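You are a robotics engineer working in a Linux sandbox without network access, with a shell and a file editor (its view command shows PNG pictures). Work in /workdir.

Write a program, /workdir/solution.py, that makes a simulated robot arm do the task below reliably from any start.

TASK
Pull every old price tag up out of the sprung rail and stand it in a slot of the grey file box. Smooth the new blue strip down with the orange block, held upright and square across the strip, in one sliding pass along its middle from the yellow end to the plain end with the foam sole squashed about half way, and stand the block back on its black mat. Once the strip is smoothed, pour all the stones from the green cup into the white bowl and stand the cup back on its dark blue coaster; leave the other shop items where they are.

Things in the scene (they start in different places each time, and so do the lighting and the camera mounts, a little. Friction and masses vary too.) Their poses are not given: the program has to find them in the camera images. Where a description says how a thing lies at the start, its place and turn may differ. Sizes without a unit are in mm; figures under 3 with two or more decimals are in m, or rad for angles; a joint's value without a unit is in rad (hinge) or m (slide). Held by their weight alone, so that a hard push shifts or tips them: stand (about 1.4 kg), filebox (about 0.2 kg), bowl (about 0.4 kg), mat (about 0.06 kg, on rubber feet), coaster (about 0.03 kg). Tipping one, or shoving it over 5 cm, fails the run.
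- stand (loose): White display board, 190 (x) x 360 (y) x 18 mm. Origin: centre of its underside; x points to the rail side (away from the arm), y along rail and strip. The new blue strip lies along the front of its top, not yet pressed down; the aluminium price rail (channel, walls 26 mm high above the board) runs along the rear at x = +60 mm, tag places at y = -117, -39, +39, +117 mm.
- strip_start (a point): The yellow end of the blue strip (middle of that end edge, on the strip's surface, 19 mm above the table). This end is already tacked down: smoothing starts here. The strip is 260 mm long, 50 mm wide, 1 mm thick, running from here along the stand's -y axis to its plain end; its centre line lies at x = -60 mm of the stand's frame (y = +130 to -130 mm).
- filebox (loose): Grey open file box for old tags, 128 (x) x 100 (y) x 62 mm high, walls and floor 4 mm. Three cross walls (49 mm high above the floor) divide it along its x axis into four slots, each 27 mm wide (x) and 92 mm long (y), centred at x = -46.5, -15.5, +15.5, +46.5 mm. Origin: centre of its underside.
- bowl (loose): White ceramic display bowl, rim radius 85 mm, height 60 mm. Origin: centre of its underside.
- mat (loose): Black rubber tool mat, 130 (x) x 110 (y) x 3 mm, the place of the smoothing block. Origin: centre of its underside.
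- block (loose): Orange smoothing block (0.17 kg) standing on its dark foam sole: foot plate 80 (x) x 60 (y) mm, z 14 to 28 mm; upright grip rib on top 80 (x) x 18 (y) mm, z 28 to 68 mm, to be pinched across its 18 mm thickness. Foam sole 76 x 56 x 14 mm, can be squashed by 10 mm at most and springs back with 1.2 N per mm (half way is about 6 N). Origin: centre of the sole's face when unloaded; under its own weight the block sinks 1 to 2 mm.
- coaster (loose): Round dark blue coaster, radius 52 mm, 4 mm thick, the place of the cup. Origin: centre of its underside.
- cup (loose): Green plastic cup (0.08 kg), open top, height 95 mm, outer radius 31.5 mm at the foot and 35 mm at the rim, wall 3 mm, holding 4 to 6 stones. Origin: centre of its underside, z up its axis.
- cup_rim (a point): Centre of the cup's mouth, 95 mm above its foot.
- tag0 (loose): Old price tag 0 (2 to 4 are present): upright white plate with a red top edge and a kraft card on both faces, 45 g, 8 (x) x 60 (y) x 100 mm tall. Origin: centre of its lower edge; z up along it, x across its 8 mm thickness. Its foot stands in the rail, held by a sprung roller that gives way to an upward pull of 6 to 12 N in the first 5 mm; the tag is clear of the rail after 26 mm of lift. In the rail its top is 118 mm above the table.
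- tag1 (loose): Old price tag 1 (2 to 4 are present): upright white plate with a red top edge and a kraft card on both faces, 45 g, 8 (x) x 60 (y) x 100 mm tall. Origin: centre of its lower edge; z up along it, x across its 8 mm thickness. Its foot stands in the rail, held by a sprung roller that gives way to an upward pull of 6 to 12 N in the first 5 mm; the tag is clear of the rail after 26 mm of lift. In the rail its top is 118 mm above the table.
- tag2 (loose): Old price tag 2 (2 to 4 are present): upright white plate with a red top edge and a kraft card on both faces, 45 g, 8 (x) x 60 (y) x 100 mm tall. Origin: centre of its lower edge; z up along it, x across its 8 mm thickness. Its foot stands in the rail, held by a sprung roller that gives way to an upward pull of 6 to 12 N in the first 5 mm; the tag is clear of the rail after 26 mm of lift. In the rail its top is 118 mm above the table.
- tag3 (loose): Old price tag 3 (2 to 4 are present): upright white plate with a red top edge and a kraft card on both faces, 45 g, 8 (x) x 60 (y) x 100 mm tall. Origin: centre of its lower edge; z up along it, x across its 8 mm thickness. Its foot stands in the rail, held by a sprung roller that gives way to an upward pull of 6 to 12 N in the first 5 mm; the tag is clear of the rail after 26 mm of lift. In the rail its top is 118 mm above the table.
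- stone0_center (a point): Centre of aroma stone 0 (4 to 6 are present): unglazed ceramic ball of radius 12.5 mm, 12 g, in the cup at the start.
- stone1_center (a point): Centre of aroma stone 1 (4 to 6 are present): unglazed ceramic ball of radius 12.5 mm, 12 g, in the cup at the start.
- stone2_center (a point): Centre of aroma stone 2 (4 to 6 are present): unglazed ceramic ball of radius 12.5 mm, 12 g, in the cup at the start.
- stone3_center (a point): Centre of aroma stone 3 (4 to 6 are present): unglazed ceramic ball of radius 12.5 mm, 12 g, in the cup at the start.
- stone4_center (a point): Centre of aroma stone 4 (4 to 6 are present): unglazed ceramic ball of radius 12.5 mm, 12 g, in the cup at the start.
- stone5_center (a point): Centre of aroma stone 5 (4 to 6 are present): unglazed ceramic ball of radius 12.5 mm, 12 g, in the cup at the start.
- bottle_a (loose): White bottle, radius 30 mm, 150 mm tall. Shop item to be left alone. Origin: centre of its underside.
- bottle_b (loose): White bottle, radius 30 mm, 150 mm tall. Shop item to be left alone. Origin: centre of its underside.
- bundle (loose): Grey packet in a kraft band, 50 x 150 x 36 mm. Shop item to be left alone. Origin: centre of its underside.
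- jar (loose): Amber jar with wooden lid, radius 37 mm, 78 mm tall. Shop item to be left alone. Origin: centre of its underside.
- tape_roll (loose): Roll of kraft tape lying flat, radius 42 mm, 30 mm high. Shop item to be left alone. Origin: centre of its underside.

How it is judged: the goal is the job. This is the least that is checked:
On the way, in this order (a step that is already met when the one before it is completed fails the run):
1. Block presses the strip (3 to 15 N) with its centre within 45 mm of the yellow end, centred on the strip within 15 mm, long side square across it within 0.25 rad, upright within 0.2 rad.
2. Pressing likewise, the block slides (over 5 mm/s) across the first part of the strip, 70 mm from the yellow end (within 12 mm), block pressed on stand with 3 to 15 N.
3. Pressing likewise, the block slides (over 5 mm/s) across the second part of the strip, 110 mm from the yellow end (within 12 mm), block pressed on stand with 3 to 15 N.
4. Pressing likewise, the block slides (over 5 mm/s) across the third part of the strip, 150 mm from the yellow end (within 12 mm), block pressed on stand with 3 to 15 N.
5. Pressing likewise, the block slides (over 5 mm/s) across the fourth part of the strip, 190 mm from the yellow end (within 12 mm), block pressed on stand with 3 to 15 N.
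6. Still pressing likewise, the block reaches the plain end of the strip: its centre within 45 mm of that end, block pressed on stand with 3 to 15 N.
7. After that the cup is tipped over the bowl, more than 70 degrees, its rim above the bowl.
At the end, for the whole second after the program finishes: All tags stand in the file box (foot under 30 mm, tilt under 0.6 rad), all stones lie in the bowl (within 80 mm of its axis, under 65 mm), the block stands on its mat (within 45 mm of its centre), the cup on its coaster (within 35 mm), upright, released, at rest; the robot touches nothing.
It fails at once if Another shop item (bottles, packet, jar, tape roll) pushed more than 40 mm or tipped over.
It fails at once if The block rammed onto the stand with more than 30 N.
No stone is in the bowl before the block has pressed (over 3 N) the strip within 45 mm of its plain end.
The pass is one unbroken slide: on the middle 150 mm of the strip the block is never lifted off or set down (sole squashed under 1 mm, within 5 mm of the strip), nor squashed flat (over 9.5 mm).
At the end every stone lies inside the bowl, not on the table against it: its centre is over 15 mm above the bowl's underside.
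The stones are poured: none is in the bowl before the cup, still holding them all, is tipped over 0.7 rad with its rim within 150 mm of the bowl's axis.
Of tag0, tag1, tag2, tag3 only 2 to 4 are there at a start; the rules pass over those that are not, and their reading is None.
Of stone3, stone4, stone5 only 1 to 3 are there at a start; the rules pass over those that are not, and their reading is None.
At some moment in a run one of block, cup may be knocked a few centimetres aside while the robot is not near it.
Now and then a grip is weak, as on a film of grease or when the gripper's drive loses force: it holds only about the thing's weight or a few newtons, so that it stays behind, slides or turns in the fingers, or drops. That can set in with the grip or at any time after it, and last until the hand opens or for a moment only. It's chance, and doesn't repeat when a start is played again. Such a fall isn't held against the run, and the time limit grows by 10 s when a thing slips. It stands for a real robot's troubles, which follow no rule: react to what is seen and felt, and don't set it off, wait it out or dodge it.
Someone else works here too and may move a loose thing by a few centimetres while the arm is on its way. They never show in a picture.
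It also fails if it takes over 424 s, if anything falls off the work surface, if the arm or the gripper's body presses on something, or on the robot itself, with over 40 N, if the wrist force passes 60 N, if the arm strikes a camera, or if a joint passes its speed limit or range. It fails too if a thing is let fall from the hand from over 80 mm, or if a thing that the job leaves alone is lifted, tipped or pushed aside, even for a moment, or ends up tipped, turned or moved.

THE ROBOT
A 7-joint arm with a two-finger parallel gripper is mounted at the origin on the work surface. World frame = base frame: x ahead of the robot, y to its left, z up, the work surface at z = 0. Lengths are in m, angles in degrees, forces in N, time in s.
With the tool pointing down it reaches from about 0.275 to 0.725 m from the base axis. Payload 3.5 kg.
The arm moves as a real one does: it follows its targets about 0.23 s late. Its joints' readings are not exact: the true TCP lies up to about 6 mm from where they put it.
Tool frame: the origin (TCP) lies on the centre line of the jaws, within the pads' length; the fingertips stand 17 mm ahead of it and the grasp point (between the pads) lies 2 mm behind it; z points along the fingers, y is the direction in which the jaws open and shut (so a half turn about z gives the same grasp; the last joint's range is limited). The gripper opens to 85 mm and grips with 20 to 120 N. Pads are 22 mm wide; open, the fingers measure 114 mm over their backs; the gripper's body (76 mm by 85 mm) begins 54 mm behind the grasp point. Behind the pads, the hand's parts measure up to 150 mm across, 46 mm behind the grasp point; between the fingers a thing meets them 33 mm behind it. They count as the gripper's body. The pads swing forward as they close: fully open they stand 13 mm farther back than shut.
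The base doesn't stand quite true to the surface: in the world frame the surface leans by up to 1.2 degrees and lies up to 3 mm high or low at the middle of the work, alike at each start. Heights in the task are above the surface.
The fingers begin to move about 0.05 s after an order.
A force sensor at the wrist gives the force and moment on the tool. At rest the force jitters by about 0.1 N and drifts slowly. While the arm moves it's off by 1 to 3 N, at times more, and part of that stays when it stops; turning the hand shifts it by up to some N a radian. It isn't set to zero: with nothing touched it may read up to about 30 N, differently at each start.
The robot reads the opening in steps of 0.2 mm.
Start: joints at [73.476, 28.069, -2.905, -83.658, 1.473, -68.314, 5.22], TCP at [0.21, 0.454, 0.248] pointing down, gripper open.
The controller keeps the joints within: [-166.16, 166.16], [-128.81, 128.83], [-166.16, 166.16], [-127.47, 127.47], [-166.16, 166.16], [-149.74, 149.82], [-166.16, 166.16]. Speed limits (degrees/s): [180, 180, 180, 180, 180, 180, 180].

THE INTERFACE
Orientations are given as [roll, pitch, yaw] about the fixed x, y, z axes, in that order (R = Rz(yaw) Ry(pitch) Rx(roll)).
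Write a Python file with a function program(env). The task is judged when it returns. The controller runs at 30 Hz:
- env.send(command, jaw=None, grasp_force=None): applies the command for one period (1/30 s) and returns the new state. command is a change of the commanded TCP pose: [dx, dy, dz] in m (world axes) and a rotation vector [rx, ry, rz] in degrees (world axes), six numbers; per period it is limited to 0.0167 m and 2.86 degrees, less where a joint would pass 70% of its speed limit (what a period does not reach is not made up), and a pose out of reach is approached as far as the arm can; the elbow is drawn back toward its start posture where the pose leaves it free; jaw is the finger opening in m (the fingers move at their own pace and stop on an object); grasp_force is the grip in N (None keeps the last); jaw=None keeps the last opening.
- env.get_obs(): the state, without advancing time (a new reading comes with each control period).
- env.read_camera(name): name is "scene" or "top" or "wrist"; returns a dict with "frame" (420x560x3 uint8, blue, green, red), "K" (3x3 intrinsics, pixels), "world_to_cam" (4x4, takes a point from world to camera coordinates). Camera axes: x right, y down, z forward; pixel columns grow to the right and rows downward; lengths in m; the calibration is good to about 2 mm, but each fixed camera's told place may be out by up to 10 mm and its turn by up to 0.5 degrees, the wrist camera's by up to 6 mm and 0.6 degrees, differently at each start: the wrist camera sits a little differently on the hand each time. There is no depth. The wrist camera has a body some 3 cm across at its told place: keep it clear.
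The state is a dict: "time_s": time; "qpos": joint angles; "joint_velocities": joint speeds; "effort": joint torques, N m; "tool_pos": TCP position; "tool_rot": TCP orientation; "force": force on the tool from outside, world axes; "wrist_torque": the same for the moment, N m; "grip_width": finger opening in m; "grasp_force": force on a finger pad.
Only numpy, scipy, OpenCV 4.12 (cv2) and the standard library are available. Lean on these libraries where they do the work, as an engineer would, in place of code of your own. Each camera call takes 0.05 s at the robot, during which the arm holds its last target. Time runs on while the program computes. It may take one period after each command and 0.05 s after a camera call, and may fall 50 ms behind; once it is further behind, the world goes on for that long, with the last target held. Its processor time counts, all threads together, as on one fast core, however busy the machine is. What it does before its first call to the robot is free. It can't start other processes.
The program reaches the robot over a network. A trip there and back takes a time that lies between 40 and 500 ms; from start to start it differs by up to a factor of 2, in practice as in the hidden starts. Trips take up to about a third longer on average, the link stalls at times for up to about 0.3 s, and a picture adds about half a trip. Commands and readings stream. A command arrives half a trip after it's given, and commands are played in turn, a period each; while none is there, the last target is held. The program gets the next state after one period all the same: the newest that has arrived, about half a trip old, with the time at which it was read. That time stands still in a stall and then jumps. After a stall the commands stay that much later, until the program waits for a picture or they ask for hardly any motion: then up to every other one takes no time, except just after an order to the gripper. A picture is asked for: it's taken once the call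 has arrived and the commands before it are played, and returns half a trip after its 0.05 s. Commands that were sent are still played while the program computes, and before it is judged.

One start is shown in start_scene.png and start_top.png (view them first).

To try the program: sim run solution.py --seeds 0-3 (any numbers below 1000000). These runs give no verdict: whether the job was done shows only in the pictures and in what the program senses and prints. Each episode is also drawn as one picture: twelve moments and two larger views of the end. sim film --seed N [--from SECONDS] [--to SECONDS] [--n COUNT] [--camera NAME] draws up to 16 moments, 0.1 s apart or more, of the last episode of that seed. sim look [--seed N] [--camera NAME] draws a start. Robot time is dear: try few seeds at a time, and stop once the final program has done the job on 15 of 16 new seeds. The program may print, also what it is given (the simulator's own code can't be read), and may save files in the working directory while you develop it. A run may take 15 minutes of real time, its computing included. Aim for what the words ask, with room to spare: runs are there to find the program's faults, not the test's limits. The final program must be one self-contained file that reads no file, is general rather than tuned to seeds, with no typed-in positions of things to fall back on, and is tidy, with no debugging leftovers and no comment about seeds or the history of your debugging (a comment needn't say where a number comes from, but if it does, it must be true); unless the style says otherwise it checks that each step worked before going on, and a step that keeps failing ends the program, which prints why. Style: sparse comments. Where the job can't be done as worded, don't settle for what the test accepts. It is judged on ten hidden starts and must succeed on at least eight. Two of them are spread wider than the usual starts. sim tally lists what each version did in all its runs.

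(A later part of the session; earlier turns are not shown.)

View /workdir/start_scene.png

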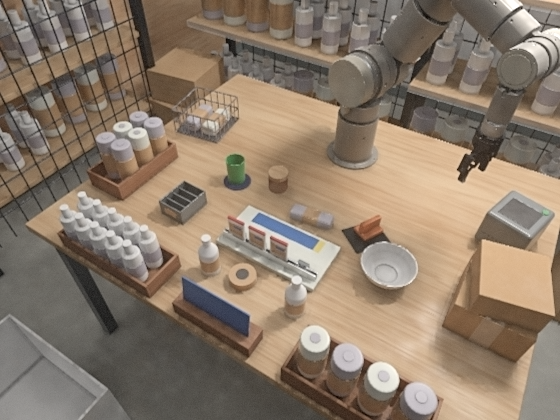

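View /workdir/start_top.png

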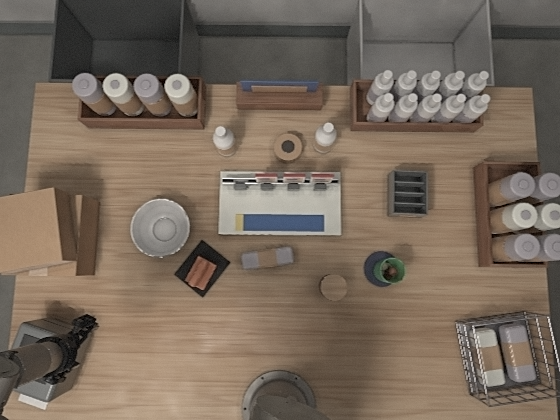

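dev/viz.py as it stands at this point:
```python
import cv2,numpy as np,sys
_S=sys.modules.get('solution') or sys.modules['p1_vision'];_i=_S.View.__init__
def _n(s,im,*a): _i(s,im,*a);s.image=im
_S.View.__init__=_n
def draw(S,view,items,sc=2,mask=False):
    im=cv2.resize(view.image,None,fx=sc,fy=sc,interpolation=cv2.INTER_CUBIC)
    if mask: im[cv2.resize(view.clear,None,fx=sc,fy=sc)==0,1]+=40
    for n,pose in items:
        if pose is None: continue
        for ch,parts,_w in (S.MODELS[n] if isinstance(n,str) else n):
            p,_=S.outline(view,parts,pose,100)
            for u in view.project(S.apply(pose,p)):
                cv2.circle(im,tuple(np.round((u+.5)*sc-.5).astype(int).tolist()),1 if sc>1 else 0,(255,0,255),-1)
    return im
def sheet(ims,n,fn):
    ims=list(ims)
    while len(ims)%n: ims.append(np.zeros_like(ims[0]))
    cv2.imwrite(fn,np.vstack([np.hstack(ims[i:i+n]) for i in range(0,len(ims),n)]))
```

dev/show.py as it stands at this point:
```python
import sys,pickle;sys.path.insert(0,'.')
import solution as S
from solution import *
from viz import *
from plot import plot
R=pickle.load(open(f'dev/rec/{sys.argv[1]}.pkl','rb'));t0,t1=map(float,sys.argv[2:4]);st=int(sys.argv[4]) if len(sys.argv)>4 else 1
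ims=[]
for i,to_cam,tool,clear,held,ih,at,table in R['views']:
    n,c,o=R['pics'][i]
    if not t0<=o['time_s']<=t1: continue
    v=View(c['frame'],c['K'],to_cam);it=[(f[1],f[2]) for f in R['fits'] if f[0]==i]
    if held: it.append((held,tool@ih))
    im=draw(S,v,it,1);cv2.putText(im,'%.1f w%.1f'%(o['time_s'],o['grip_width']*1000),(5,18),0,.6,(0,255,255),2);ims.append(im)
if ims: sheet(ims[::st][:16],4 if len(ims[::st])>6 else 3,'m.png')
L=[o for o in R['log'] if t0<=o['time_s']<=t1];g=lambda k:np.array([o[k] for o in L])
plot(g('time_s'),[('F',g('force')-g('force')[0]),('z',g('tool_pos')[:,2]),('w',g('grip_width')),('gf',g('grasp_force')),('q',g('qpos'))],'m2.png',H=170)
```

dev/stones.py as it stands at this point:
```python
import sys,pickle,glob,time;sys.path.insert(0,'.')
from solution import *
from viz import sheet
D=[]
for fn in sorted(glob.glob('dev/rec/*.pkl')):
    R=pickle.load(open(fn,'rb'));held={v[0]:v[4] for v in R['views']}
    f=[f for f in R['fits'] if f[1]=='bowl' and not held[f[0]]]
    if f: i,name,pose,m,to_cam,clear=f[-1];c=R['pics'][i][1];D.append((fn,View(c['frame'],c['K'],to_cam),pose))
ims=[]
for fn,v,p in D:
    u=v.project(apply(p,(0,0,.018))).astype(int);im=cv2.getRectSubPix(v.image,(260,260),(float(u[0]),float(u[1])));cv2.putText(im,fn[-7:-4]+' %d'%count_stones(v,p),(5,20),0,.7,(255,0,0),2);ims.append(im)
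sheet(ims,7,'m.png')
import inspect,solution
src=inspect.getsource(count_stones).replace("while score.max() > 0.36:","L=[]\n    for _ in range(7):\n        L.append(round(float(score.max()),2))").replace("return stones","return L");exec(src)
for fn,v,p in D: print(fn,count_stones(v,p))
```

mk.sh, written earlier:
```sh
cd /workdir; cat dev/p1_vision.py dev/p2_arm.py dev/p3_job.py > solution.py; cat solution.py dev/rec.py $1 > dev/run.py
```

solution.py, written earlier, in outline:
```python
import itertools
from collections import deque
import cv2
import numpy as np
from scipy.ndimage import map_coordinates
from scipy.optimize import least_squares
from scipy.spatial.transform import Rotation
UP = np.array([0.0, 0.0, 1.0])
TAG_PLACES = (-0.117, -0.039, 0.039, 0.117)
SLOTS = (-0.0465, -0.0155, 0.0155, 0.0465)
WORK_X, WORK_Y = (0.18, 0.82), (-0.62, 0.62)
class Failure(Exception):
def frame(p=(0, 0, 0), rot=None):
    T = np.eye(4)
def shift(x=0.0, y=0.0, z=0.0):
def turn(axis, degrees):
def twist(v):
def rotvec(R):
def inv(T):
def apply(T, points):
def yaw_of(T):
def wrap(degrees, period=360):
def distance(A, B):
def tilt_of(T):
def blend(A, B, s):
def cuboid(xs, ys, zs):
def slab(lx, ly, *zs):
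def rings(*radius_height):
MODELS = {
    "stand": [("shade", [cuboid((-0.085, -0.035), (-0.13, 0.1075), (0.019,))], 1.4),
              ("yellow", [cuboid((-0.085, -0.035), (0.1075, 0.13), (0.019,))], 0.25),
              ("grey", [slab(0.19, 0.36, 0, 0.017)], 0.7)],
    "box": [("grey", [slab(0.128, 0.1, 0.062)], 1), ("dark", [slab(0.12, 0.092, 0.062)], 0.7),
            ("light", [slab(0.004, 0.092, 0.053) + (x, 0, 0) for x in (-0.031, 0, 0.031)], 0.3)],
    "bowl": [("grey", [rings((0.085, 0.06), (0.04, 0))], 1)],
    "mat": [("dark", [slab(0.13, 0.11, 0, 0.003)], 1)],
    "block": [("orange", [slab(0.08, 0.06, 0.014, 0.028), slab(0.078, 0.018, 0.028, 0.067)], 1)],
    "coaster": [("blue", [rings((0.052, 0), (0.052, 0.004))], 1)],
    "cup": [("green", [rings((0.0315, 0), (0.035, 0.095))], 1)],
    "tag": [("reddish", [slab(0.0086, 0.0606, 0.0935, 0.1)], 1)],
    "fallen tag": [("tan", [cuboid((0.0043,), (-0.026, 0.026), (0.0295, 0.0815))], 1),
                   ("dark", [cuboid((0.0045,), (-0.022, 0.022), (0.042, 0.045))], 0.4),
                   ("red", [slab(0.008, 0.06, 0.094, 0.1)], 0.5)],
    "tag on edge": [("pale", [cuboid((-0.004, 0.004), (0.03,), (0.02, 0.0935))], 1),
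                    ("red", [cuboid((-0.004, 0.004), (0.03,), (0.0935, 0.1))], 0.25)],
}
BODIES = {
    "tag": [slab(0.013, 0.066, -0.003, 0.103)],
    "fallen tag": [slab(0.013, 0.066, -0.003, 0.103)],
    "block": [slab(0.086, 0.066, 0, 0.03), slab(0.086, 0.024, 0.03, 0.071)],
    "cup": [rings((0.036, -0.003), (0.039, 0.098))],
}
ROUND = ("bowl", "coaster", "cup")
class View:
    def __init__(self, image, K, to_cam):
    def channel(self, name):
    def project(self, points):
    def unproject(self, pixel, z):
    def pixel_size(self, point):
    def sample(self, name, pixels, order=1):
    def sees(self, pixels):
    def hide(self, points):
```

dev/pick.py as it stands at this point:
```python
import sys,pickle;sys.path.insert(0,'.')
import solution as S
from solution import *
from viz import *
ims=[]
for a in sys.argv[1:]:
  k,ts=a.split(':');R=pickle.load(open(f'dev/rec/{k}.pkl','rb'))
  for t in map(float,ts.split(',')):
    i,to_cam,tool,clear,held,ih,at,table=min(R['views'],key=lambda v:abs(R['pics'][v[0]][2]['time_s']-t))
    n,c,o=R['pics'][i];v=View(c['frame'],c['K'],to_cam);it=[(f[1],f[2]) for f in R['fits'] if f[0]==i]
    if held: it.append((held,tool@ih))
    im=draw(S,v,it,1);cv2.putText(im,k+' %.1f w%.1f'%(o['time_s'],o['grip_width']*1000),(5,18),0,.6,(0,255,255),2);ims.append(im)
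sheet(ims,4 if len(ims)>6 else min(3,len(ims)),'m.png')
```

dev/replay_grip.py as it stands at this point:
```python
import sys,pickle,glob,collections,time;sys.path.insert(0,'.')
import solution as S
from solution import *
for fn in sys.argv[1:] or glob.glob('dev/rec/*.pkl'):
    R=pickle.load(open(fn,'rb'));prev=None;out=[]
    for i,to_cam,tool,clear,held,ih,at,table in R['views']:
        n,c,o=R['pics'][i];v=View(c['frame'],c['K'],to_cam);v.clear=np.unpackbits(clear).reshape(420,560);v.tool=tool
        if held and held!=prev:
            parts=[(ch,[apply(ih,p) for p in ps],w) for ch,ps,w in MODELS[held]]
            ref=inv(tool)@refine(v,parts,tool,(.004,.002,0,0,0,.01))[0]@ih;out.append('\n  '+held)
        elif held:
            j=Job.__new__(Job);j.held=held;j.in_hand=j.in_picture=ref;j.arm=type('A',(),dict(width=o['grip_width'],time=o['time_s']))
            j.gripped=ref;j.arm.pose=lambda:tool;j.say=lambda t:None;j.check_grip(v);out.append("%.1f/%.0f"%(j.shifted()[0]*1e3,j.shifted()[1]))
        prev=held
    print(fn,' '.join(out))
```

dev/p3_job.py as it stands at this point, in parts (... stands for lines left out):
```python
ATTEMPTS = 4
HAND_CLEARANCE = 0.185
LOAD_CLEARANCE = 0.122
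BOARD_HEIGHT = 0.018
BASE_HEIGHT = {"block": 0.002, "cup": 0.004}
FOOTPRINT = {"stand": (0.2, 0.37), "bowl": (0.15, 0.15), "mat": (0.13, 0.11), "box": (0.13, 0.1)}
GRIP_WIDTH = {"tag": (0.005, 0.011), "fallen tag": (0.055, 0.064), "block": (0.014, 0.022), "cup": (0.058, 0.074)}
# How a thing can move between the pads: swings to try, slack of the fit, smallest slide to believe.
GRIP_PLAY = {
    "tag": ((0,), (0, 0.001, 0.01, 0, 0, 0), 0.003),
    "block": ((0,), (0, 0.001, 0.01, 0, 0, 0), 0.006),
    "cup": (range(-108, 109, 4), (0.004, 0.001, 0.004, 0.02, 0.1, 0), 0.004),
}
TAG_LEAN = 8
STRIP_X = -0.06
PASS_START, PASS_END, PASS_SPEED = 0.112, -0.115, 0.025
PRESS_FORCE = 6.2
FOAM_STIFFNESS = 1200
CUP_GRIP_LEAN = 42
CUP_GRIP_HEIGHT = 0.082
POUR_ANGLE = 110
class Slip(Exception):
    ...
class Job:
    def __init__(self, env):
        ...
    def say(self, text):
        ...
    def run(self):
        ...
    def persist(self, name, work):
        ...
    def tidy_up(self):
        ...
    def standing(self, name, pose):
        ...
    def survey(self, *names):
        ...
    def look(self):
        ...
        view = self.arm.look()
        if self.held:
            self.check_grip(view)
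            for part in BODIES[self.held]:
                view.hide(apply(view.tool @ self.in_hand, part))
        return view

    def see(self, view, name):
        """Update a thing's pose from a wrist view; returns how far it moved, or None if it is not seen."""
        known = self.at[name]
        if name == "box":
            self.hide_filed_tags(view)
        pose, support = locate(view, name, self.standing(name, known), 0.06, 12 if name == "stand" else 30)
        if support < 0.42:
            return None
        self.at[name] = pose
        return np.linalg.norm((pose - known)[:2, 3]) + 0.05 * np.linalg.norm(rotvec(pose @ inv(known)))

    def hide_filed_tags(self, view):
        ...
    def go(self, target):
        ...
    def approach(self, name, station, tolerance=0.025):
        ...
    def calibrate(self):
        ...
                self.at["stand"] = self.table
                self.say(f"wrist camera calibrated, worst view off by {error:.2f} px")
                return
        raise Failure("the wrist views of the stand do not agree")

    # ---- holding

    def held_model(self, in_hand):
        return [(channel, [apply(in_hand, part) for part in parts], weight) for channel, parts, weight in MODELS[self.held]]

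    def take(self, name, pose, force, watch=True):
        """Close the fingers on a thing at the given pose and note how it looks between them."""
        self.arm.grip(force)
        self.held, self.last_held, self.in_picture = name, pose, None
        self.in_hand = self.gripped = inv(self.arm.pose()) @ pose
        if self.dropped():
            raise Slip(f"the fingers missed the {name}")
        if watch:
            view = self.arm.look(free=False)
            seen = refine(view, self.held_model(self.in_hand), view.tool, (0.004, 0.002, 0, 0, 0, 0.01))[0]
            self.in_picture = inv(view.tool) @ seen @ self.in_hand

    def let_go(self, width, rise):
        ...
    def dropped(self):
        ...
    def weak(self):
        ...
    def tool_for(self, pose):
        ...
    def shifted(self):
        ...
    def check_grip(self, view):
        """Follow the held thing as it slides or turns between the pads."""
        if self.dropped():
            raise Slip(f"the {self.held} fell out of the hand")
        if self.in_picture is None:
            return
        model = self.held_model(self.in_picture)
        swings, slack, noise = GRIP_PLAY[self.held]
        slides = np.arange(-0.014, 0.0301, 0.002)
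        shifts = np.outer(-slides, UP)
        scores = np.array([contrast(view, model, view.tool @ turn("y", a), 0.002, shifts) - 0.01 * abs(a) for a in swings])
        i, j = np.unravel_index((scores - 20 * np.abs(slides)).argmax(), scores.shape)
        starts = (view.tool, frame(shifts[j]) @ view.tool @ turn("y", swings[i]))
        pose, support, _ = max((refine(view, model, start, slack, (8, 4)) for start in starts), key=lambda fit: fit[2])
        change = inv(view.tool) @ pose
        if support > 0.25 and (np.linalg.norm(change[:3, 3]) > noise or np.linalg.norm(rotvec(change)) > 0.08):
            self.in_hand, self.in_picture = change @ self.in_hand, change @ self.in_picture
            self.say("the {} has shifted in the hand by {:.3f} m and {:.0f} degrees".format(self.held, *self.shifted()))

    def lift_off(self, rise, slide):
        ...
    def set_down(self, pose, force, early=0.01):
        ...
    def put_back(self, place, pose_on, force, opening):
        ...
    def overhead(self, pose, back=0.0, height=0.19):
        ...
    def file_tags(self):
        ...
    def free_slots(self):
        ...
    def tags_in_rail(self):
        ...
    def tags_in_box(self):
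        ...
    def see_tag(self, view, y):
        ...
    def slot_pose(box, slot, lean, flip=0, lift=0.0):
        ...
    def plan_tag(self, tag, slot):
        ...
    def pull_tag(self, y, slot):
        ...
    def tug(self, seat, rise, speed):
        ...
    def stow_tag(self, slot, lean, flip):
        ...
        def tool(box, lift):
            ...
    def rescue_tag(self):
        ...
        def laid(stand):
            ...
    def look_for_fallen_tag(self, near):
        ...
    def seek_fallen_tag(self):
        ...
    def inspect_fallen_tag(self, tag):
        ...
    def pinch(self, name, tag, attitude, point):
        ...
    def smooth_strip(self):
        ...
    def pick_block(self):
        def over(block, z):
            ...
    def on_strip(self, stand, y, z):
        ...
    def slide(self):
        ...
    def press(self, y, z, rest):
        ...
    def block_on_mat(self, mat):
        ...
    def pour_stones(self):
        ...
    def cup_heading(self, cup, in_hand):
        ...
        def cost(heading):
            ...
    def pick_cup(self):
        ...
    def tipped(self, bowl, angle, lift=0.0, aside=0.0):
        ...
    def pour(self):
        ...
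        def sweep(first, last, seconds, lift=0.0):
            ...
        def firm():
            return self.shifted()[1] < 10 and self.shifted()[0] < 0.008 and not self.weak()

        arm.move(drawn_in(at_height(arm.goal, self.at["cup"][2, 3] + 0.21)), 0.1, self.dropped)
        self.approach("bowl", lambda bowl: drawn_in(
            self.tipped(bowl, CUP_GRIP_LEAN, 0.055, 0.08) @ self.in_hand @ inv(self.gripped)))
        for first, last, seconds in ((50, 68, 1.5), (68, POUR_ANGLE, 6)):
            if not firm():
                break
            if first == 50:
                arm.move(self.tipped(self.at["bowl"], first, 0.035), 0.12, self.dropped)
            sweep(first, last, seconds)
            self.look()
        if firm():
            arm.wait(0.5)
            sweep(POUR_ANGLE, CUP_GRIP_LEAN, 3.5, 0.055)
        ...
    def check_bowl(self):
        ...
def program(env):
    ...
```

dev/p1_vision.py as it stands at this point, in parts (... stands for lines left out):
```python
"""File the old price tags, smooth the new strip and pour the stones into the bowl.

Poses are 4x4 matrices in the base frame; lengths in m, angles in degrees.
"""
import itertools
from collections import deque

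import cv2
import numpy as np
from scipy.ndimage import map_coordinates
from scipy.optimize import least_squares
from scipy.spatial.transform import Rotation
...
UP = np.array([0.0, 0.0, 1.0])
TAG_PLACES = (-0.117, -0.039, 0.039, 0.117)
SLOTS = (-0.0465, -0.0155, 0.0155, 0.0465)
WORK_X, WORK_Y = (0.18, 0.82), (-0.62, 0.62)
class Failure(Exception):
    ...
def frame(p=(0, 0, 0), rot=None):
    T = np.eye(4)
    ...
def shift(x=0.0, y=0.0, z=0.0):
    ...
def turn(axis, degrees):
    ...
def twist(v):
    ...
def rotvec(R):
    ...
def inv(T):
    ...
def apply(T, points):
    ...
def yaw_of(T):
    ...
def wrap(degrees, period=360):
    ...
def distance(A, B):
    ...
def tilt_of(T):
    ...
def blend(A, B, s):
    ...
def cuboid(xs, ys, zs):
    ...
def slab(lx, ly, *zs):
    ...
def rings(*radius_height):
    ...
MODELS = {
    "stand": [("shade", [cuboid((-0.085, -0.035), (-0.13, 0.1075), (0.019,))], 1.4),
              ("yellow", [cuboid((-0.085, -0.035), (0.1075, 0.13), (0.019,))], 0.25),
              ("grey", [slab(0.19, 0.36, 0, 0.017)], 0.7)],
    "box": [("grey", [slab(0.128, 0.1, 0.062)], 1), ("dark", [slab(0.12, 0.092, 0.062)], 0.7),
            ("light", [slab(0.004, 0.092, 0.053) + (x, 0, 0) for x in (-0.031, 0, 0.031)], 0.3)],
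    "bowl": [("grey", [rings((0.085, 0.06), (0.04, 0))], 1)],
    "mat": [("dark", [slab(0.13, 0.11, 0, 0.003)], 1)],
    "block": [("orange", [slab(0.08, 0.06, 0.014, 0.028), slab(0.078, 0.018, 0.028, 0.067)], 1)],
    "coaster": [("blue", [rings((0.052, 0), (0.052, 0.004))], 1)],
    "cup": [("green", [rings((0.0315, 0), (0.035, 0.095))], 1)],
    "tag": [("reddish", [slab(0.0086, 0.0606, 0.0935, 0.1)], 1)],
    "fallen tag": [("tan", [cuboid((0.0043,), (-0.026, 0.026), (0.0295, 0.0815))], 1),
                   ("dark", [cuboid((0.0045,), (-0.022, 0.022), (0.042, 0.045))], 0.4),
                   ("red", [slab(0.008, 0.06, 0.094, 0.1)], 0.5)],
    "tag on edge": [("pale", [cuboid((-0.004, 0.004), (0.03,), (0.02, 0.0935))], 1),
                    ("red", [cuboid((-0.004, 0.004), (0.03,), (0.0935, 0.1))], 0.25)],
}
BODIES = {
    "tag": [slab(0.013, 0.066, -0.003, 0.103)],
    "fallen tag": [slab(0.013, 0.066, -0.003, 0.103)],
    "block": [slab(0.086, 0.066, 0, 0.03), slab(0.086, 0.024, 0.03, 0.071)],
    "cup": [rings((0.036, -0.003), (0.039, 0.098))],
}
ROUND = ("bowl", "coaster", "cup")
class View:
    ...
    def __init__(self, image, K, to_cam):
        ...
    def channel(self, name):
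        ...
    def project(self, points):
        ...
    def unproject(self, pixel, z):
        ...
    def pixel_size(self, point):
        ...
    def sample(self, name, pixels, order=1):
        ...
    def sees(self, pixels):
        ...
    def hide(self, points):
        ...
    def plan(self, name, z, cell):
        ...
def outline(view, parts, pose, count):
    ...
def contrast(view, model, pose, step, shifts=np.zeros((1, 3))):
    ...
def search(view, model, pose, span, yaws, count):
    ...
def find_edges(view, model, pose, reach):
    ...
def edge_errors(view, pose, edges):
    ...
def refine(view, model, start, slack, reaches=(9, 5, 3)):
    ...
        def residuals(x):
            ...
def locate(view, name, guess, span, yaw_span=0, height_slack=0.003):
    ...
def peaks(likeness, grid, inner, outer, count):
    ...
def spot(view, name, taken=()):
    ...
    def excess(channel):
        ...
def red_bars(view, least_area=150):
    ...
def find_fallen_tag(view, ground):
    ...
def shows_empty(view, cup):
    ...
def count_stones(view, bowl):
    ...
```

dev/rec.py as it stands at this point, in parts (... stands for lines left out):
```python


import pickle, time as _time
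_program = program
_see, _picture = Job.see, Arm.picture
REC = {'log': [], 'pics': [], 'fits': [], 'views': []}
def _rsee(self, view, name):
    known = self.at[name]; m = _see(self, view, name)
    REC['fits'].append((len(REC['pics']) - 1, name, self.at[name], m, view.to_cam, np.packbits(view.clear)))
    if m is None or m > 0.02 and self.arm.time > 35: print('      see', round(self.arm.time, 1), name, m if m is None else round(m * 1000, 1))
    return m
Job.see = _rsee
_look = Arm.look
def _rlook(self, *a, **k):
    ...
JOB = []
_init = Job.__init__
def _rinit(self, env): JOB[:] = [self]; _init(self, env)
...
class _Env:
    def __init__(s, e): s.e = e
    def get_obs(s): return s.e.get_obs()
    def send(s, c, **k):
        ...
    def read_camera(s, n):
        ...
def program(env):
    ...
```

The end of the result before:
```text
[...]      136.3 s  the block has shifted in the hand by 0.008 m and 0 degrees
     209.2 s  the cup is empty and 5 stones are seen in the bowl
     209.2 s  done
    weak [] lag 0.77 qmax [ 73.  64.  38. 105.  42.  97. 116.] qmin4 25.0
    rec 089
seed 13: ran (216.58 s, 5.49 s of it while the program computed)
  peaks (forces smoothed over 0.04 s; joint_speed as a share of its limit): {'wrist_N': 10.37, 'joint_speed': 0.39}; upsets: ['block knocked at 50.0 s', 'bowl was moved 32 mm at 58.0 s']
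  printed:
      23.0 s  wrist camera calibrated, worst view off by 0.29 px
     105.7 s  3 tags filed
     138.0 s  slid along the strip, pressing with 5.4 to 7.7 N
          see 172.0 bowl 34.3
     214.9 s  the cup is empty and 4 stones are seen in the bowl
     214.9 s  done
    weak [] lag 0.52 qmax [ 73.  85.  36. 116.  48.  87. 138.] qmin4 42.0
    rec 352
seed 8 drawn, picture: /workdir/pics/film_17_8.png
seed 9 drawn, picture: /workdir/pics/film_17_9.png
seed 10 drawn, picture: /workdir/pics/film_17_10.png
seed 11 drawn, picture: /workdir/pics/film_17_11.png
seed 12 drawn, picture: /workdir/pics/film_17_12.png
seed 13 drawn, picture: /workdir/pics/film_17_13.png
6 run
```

```bash
cd /workdir; cat > dev/ends.py <<'E'
import sys,pickle;sys.path.insert(0,'.')
from solution import *
from viz import *
ims=[]
for k in sys.argv[1:]:
    R=pickle.load(open(f'dev/rec/{k}.pkl','rb'));tops=[p for p in R['pics'] if p[0]=='top']
    row=[tops[0][1]['frame'][90:350,60:500],tops[-1][1]['frame'][90:350,60:500]]
    for name in('box','block','cup','bowl'):
        f=[f for f in R['fits'] if f[1]==name]
        if not f: row.append(np.zeros((260,260,3),np.uint8));continue
        i,_,p,m,to_cam,_=f[-1];c=R['pics'][i][1];u=View(c['frame'],c['K'],to_cam).project(apply(p,(0,0,.04)));row.append(cv2.getRectSubPix(c['frame'],(260,260),(float(u[0]),float(u[1]))))
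    im=np.hstack(row);cv2.putText(im,k,(5,20),0,.7,(0,255,255),2);ims.append(im)
cv2.imwrite('m3.png',np.vstack(ims))
E
python3 dev/ends.py 978 435 086 390 089 352; python3 dev/show.py 089 96 146; cat > dev/t10.py <<'E'
import sys,pickle,glob;sys.path.insert(0,'.')
from solution import *
for fn in sorted(glob.glob('dev/rec/*.pkl')):
    R=pickle.load(open(fn,'rb'));out=[]
    for i,to_cam,tool,clear,held,ih,at,table in R['views']:
        if held=='cup' and distance(tool,at['bowl'])<.16 and tilt_of(tool@ih)>45:
            c=R['pics'][i][1];v=View(c['frame'],c['K'],to_cam);v.clear=np.unpackbits(clear).reshape(420,560).copy();v.hide(apply(tool@ih,BODIES['cup'][0]))
            p,q=locate(v,'bowl',at['bowl'],.06);p2,q2=locate(v,'bowl',shift(.02,-.025)@at['bowl'],.06)
            out.append((round(R['pics'][i][2]['time_s']),round(tilt_of(tool@ih)),round(float(q),2),((p-at['bowl'])[:3,3]*1e3).round().tolist(),round(float(distance(p,p2)*1e3))))
    print(fn,out)
E
python3 dev/t10.py
```

View /workdir/m3.png

View /workdir/m.png

View /workdir/m2.png

```text
dev/rec/000.pkl []
dev/rec/086.pkl [(194, 68, 0.42, [1.0, -2.0, -0.0], 0), (201, 110, 0.0, [0.0, 0.0, 0.0], 32)]
dev/rec/089.pkl [(171, 68, 0.4, [2.0, -2.0, -0.0], 0), (179, 110, 0.0, [0.0, 0.0, 0.0], 32)]
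dev/rec/148.pkl [(186, 69, 0.0, [0.0, 0.0, 0.0], 32), (193, 111, 0.0, [0.0, 0.0, 0.0], 32)]
dev/rec/175.pkl [(297, 68, 0.47, [1.0, -2.0, -0.0], 0), (304, 110, 0.0, [0.0, 0.0, 0.0], 32)]
dev/rec/288.pkl [(233, 67, 0.0, [0.0, 0.0, 0.0], 32), (241, 109, 0.0, [0.0, 0.0, 0.0], 32)]
dev/rec/352.pkl [(178, 68, 0.4, [0.0, 2.0, -0.0], 0), (186, 110, 0.0, [0.0, 0.0, 0.0], 32)]
dev/rec/390.pkl [(210, 68, 0.5, [0.0, 2.0, -0.0], 0), (217, 110, 0.0, [0.0, 0.0, 0.0], 32)]
dev/rec/396.pkl [(248, 68, 0.0, [0.0, 0.0, 0.0], 32), (255, 110, 0.0, [0.0, 0.0, 0.0], 32)]
dev/rec/435.pkl [(185, 68, 0.38, [-17.0, -12.0, -0.0], 0), (192, 110, 0.0, [0.0, 0.0, 0.0], 32)]
dev/rec/746.pkl [(191, 69, 0.0, [0.0, 0.0, 0.0], 32), (198, 111, 0.0, [0.0, 0.0, 0.0], 32)]
dev/rec/978.pkl [(163, 68, 0.47, [-1.0, 1.0, 0.0], 0), (171, 110, 0.0, [0.0, 0.0, 0.0], 32)]
```

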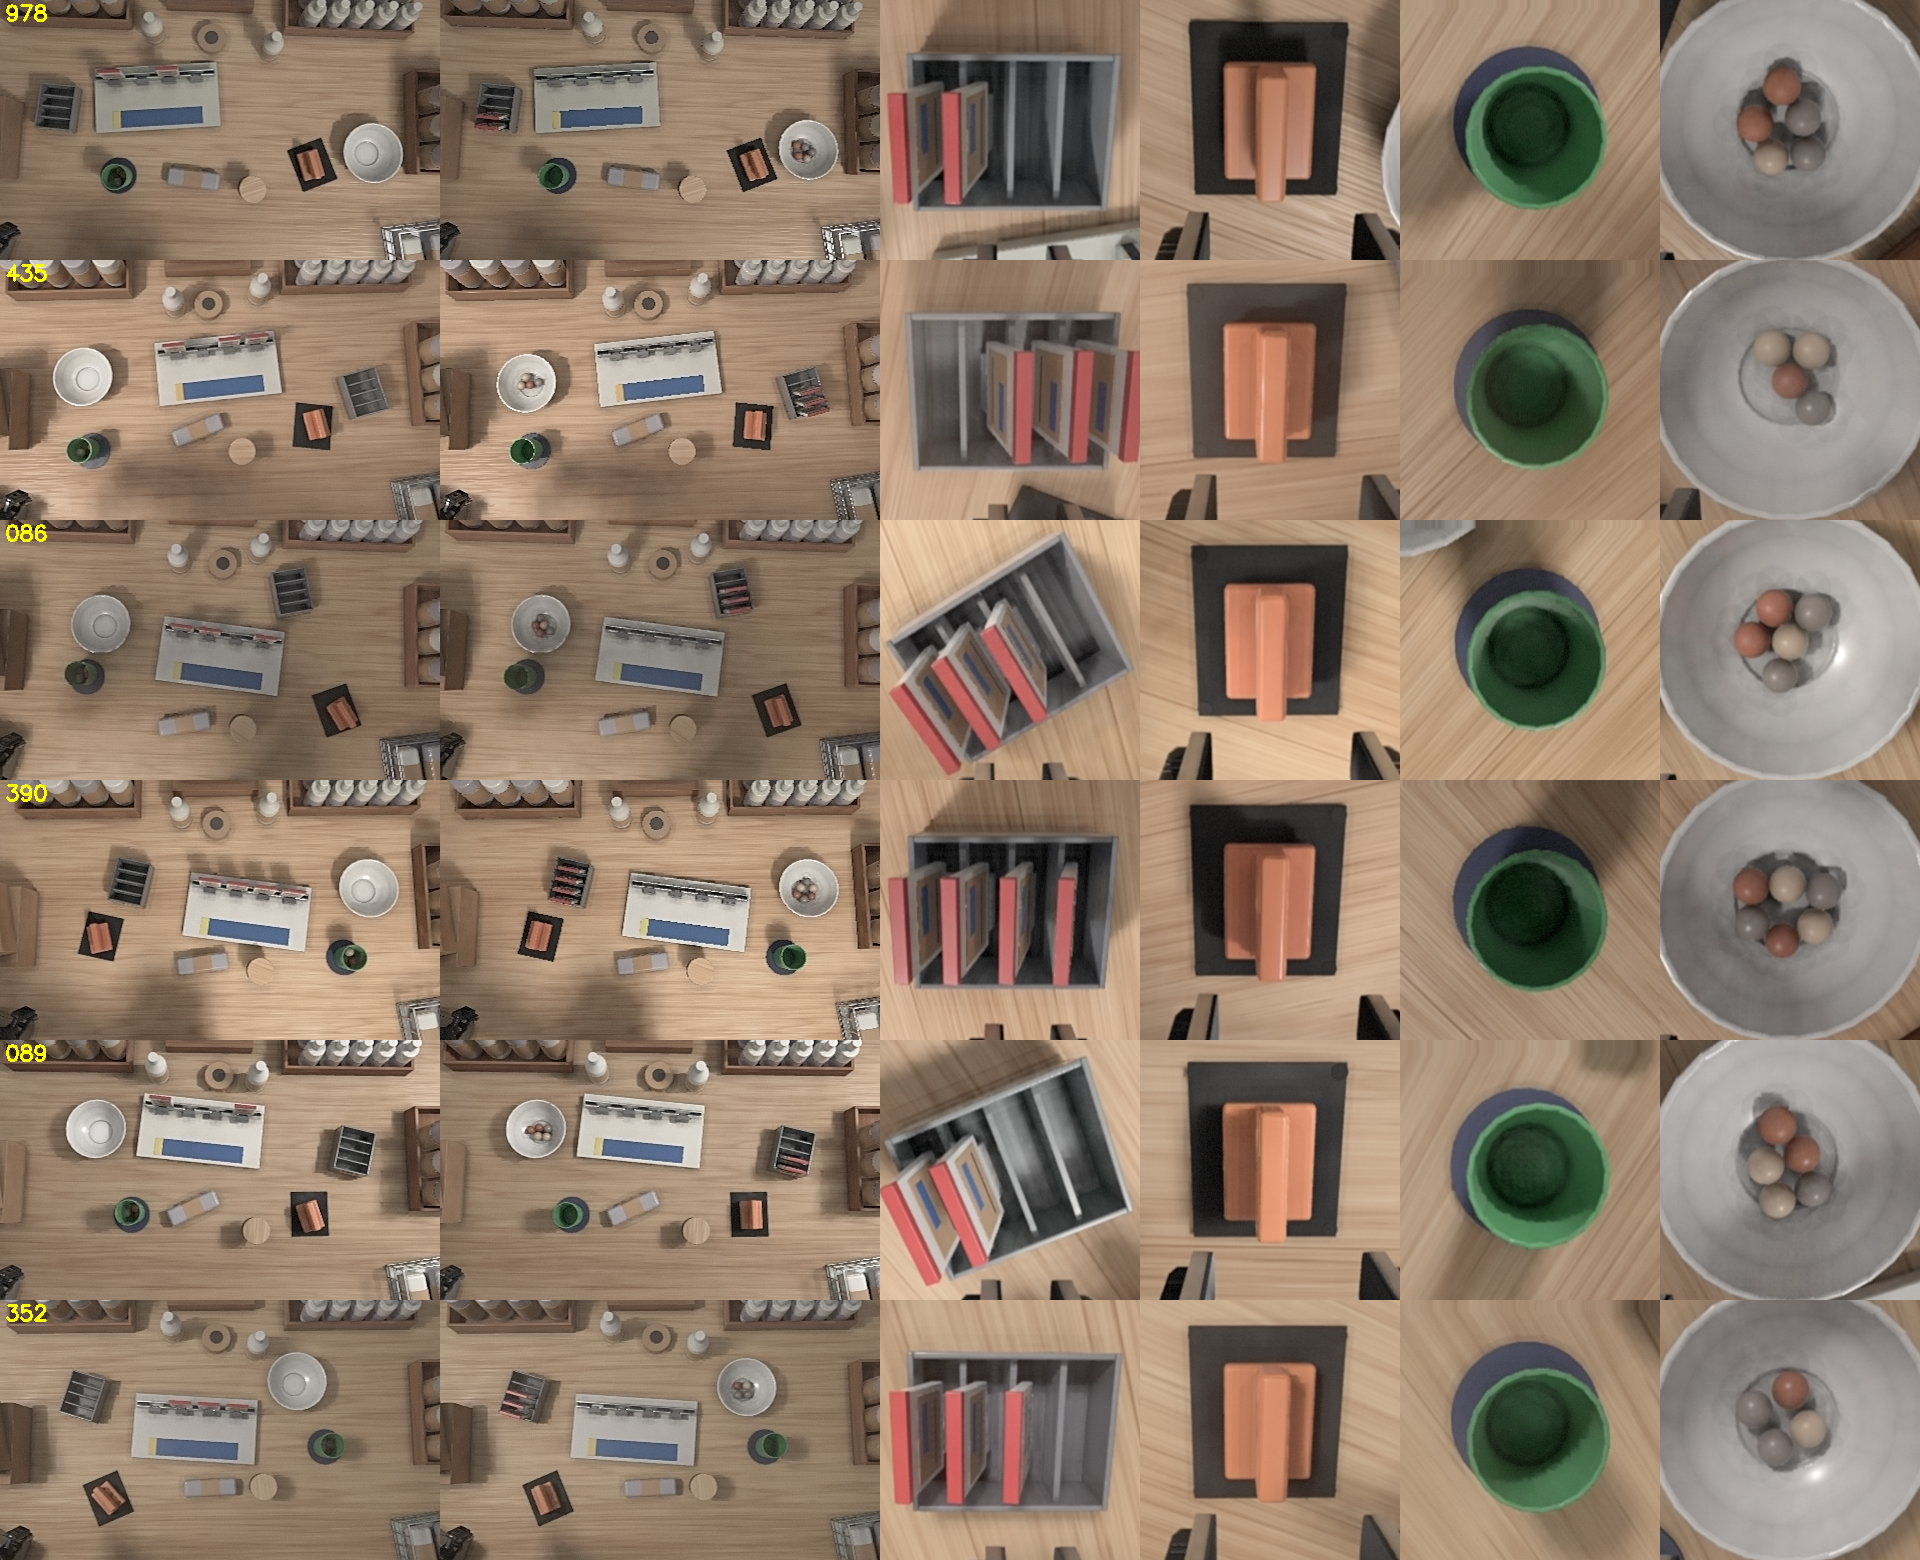

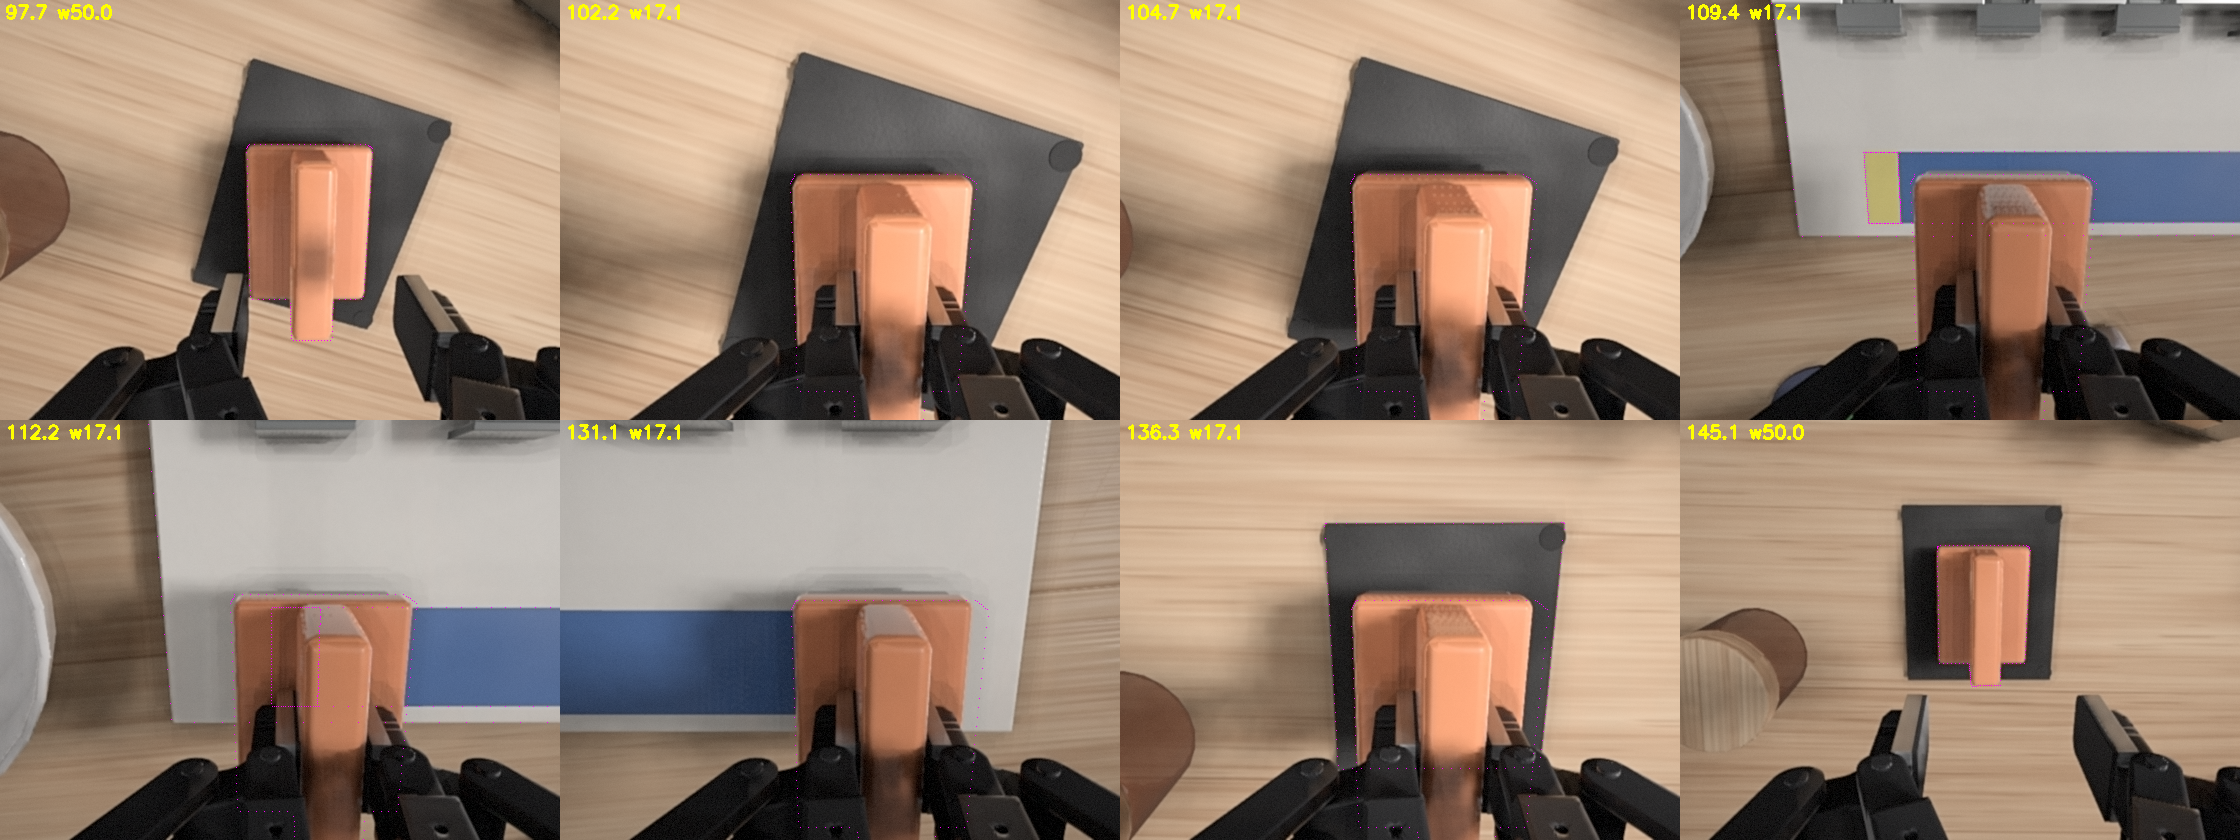

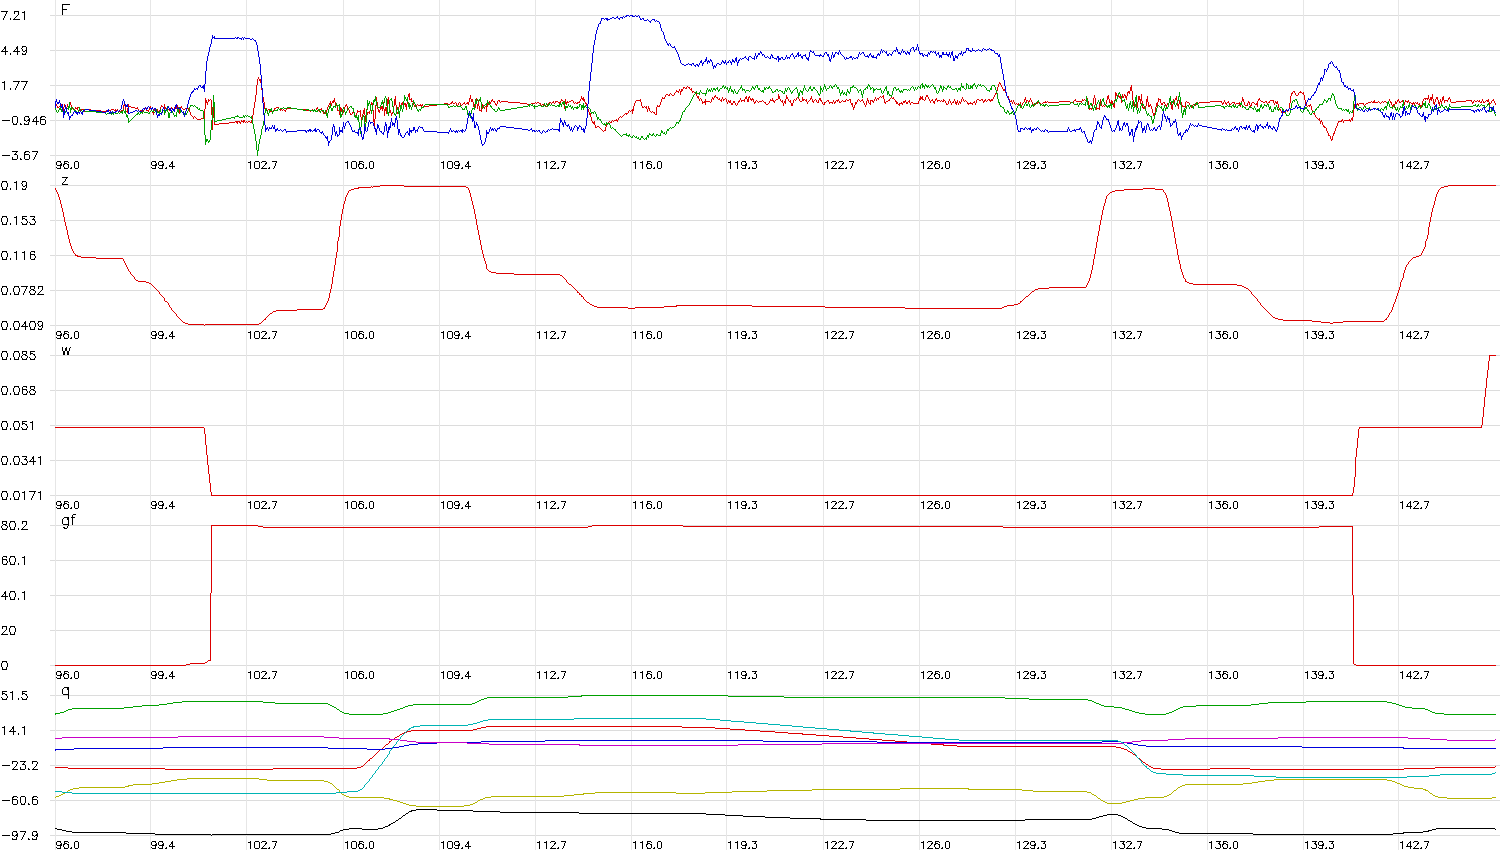

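```bash
cd /workdir; python3 - <<'E'
s=open('dev/p3_job.py').read()
a=s.index('# How a thing can move');b=s.index('TAG_LEAN')
s=s[:a]+'''Play = namedtuple("Play", "swings slack noise seat_slack")
# How a thing can move between the pads, and the smallest slide that a picture shows reliably.
GRIP_PLAY = {
    "tag": Play((0,), (0, 0.001, 0.01, 0, 0, 0), 0.004, (0.004, 0.002, 0, 0, 0, 0.01)),
    "block": Play((0,), (0, 0.001, 0.01, 0, 0, 0), 0.005, (0, 0.002, 0.005, 0, 0, 0.01)),
    "cup": Play(range(-108, 109, 4), (0.004, 0.001, 0.004, 0.02, 0.1, 0), 0.004, (0.004, 0.002, 0, 0, 0, 0)),
}
'''+s[b:]
s=s.replace('''    def held_model(self, in_hand):
''','''    def held_model(self, view, in_hand):
        if self.held == "block":  # its end faces mirror the surroundings
            for end in (-1, 1):
                view.hide(apply(view.tool @ in_hand, cuboid((0.036 * end, 0.052 * end), (-0.04, 0.04), (0.02,))))
''')
s=s.replace("self.held_model(self.in_hand), view.tool, (0.004, 0.002, 0, 0, 0, 0.01))","self.held_model(view, self.in_hand), view.tool, GRIP_PLAY[name].seat_slack)").replace("self.held_model(self.in_picture)","self.held_model(view, self.in_picture)")
s=s.replace("swings, slack, noise = GRIP","swings, slack, noise, _ = GRIP")
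s=s.replace("def see(self, view, name):","def see(self, view, name, least_support=0.42):").replace("if support < 0.42:","if support < least_support:")
s=s.replace('''            sweep(first, last, seconds)
            self.look()
''','''            sweep(first, last, seconds)
            view = self.look()
            if last < POUR_ANGLE:
                self.see(view, "bowl", 0.3)
''')
open('dev/p3_job.py','w').write(s)
s=open('dev/p1_vision.py').read().replace("import deque","import deque, namedtuple");open('dev/p1_vision.py','w').write(s)
s=open('dev/rec.py').read().replace("def _rsee(self, view, name):","def _rsee(self, view, name, *a):").replace("_see(self, view, name)","_see(self, view, name, *a)");open('dev/rec.py','w').write(s)
E
sh dev/mk.sh; cat > dev/replay_grip.py <<'E'
import sys,pickle,glob,collections,time;sys.path.insert(0,'.')
import solution as S
from solution import *
for k in GRIP_PLAY: GRIP_PLAY[k]=GRIP_PLAY[k]._replace(noise=0)
for fn in sys.argv[1:] or sorted(glob.glob('dev/rec/*.pkl')):
    R=pickle.load(open(fn,'rb'));prev=None;out=[]
    for i,to_cam,tool,clear,held,ih,at,table in R['views']:
        n,c,o=R['pics'][i];v=View(c['frame'],c['K'],to_cam);v.clear=np.unpackbits(clear).reshape(420,560).copy();v.tool=tool
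        j=Job.__new__(Job);j.held=held;j.dropped=lambda:False;j.say=lambda t:None
        if held=='block' and held!=prev:
            ref=inv(tool)@refine(v,j.held_model(v,ih),tool,GRIP_PLAY[held].seat_slack)[0]@ih;out.append(' '+held)
        elif held=='block':
            j.in_hand=j.in_picture=j.gripped=ref;j.check_grip(v);out.append('%.1f'%((j.in_hand-ref)[2,3]*1e3))
        prev=held
    L=R['log'];q=np.abs([o['qpos'] for o in L]);i=q[:,3].argmax();F=np.array([o['force'] for o in L]);d=np.linalg.norm(F[20:]-F[:-20],axis=1);k=d.argmax()+20
    print(fn,' '.join(out),'| q4',q[i,3].round(),round(L[i]['time_s']),L[i]['tool_pos'].round(2),L[i]['tool_rot'].round(),'| F',d.max().round(),round(L[k]['time_s'],1),L[k]['tool_pos'].round(2),round(L[k]['grip_width'],3))
E
python3 dev/replay_grip.py; for v in 1500 500 200; do sed -i "s/np.abs(edges) + [0-9]*/np.abs(edges) + $v/" dev/p1_vision.py; sh dev/mk.sh; python3 dev/stones.py; done
```

```text
dev/rec/000.pkl  | q4 99.0 3 [0.43 0.2  0.22] [175. -11.  20.] | F 11.0 36.8 [0.63 0.1  0.11] 0.007
dev/rec/086.pkl  block 0.5 1.7 1.4 1.5 0.6 | q4 122.0 16 [ 0.42 -0.02  0.2 ] [180. -20.  -6.] | F 15.0 55.2 [ 0.61 -0.25  0.09] 0.016
dev/rec/089.pkl  block 0.1 1.6 1.6 1.6 0.7 | q4 105.0 147 [ 0.39 -0.01  0.19] [-179.   -0.  -32.] | F 23.0 195.5 [0.39 0.23 0.09] 0.067
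dev/rec/148.pkl  block 0.5 0.4 0.7 0.8 | q4 101.0 15 [0.55 0.07 0.2 ] [-180.  -20.   -8.] | F 15.0 33.2 [0.67 0.01 0.11] 0.007
dev/rec/175.pkl  block 0.3 1.1 1.0 1.0 0.8 0.4 | q4 109.0 273 [0.37 0.01 0.19] [-180.   -0.  -27.] | F 24.0 322.6 [0.36 0.23 0.09] 0.068
dev/rec/288.pkl  block -0.0 1.0 1.0 1.3 0.8 | q4 115.0 16 [0.47 0.03 0.2 ] [-180.  -20.    1.] | F 16.0 64.5 [0.58 0.07 0.11] 0.007
dev/rec/352.pkl  block 0.6 0.8 0.9 0.8 0.8 | q4 116.0 208 [0.3  0.17 0.23] [-180.   -0.   61.] | F 14.0 163.8 [ 0.46 -0.32  0.08] 0.068
dev/rec/390.pkl  block 0.2 0.9 0.8 1.1 0.5 | q4 117.0 242 [0.26 0.21 0.23] [-180.   -0.   59.] | F 17.0 115.1 [ 0.56 -0.21  0.11] 0.007
dev/rec/396.pkl  block 0.2 0.9 0.7 1.1 0.5 | q4 118.0 17 [ 0.45 -0.04  0.2 ] [180. -20.  -7.] | F 14.0 233.1 [0.42 0.34 0.09] 0.068
dev/rec/435.pkl  block 0.4 0.9 0.8 0.9 0.3 | q4 107.0 161 [0.39 0.03 0.19] [-180.   -0.  -28.] | F 16.0 207.5 [0.36 0.36 0.09] 0.067
dev/rec/746.pkl  block 0.2 0.7 0.9 0.8 1.0 0.9 1.1 0.3 | q4 109.0 168 [ 0.37 -0.06  0.2 ] [-180.   -1.    5.] | F 13.0 177.2 [ 0.3  -0.35  0.08] 0.067
dev/rec/978.pkl  block 0.3 1.0 1.0 0.9 0.7 | q4 111.0 198 [0.3  0.16 0.23] [-180.   -0.   59.] | F 16.0 150.4 [0.38 0.28 0.09] 0.068
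dev/rec/086.pkl [0.68, 0.64, 0.6, 0.58, 0.58, 0.26, 0.16]
dev/rec/089.pkl [0.71, 0.69, 0.66, 0.6, 0.48, 0.2, 0.15]
dev/rec/148.pkl [0.66, 0.63, 0.58, 0.55, 0.4, 0.18, 0.16]
dev/rec/175.pkl [0.62, 0.61, 0.57, 0.51, 0.24, 0.2, 0.13]
dev/rec/288.pkl [0.7, 0.65, 0.61, 0.59, 0.52, 0.34, 0.19]
dev/rec/352.pkl [0.7, 0.58, 0.54, 0.47, 0.22, 0.15, 0.13]
dev/rec/390.pkl [0.74, 0.65, 0.58, 0.55, 0.46, 0.29, 0.2]
dev/rec/396.pkl [0.74, 0.6, 0.58, 0.48, 0.26, 0.25, 0.19]
dev/rec/435.pkl [0.67, 0.59, 0.55, 0.51, 0.31, 0.15, 0.15]
dev/rec/746.pkl [0.69, 0.65, 0.65, 0.59, 0.54, 0.28, 0.2]
dev/rec/978.pkl [0.65, 0.63, 0.62, 0.39, 0.35, 0.21, 0.16]
dev/rec/086.pkl [0.75, 0.68, 0.68, 0.65, 0.64, 0.31, 0.19]
dev/rec/089.pkl [0.82, 0.77, 0.72, 0.65, 0.53, 0.2, 0.19]
dev/rec/148.pkl [0.74, 0.69, 0.68, 0.61, 0.47, 0.21, 0.18]
dev/rec/175.pkl [0.71, 0.69, 0.65, 0.61, 0.3, 0.2, 0.15]
dev/rec/288.pkl [0.76, 0.74, 0.68, 0.66, 0.62, 0.42, 0.26]
dev/rec/352.pkl [0.8, 0.67, 0.62, 0.53, 0.27, 0.2, 0.17]
dev/rec/390.pkl [0.8, 0.73, 0.65, 0.63, 0.51, 0.35, 0.22]
dev/rec/396.pkl [0.8, 0.67, 0.65, 0.54, 0.33, 0.28, 0.24]
dev/rec/435.pkl [0.75, 0.68, 0.63, 0.59, 0.37, 0.17, 0.17]
dev/rec/746.pkl [0.75, 0.74, 0.73, 0.66, 0.62, 0.28, 0.23]
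dev/rec/978.pkl [0.75, 0.7, 0.67, 0.45, 0.44, 0.22, 0.19]
dev/rec/086.pkl [0.78, 0.72, 0.69, 0.68, 0.66, 0.36, 0.23]
dev/rec/089.pkl [0.86, 0.8, 0.74, 0.67, 0.56, 0.22, 0.22]
dev/rec/148.pkl [0.77, 0.72, 0.72, 0.64, 0.51, 0.28, 0.22]
dev/rec/175.pkl [0.75, 0.73, 0.68, 0.67, 0.35, 0.2, 0.19]
dev/rec/288.pkl [0.8, 0.79, 0.7, 0.69, 0.67, 0.49, 0.33]
dev/rec/352.pkl [0.85, 0.71, 0.65, 0.58, 0.32, 0.23, 0.22]
dev/rec/390.pkl [0.82, 0.77, 0.69, 0.67, 0.53, 0.4, 0.28]
dev/rec/396.pkl [0.83, 0.7, 0.68, 0.57, 0.36, 0.3, 0.26]
dev/rec/435.pkl [0.8, 0.72, 0.69, 0.61, 0.4, 0.23, 0.2]
dev/rec/746.pkl [0.77, 0.77, 0.77, 0.69, 0.66, 0.29, 0.24]
dev/rec/978.pkl [0.79, 0.74, 0.69, 0.49, 0.47, 0.24, 0.23]
```

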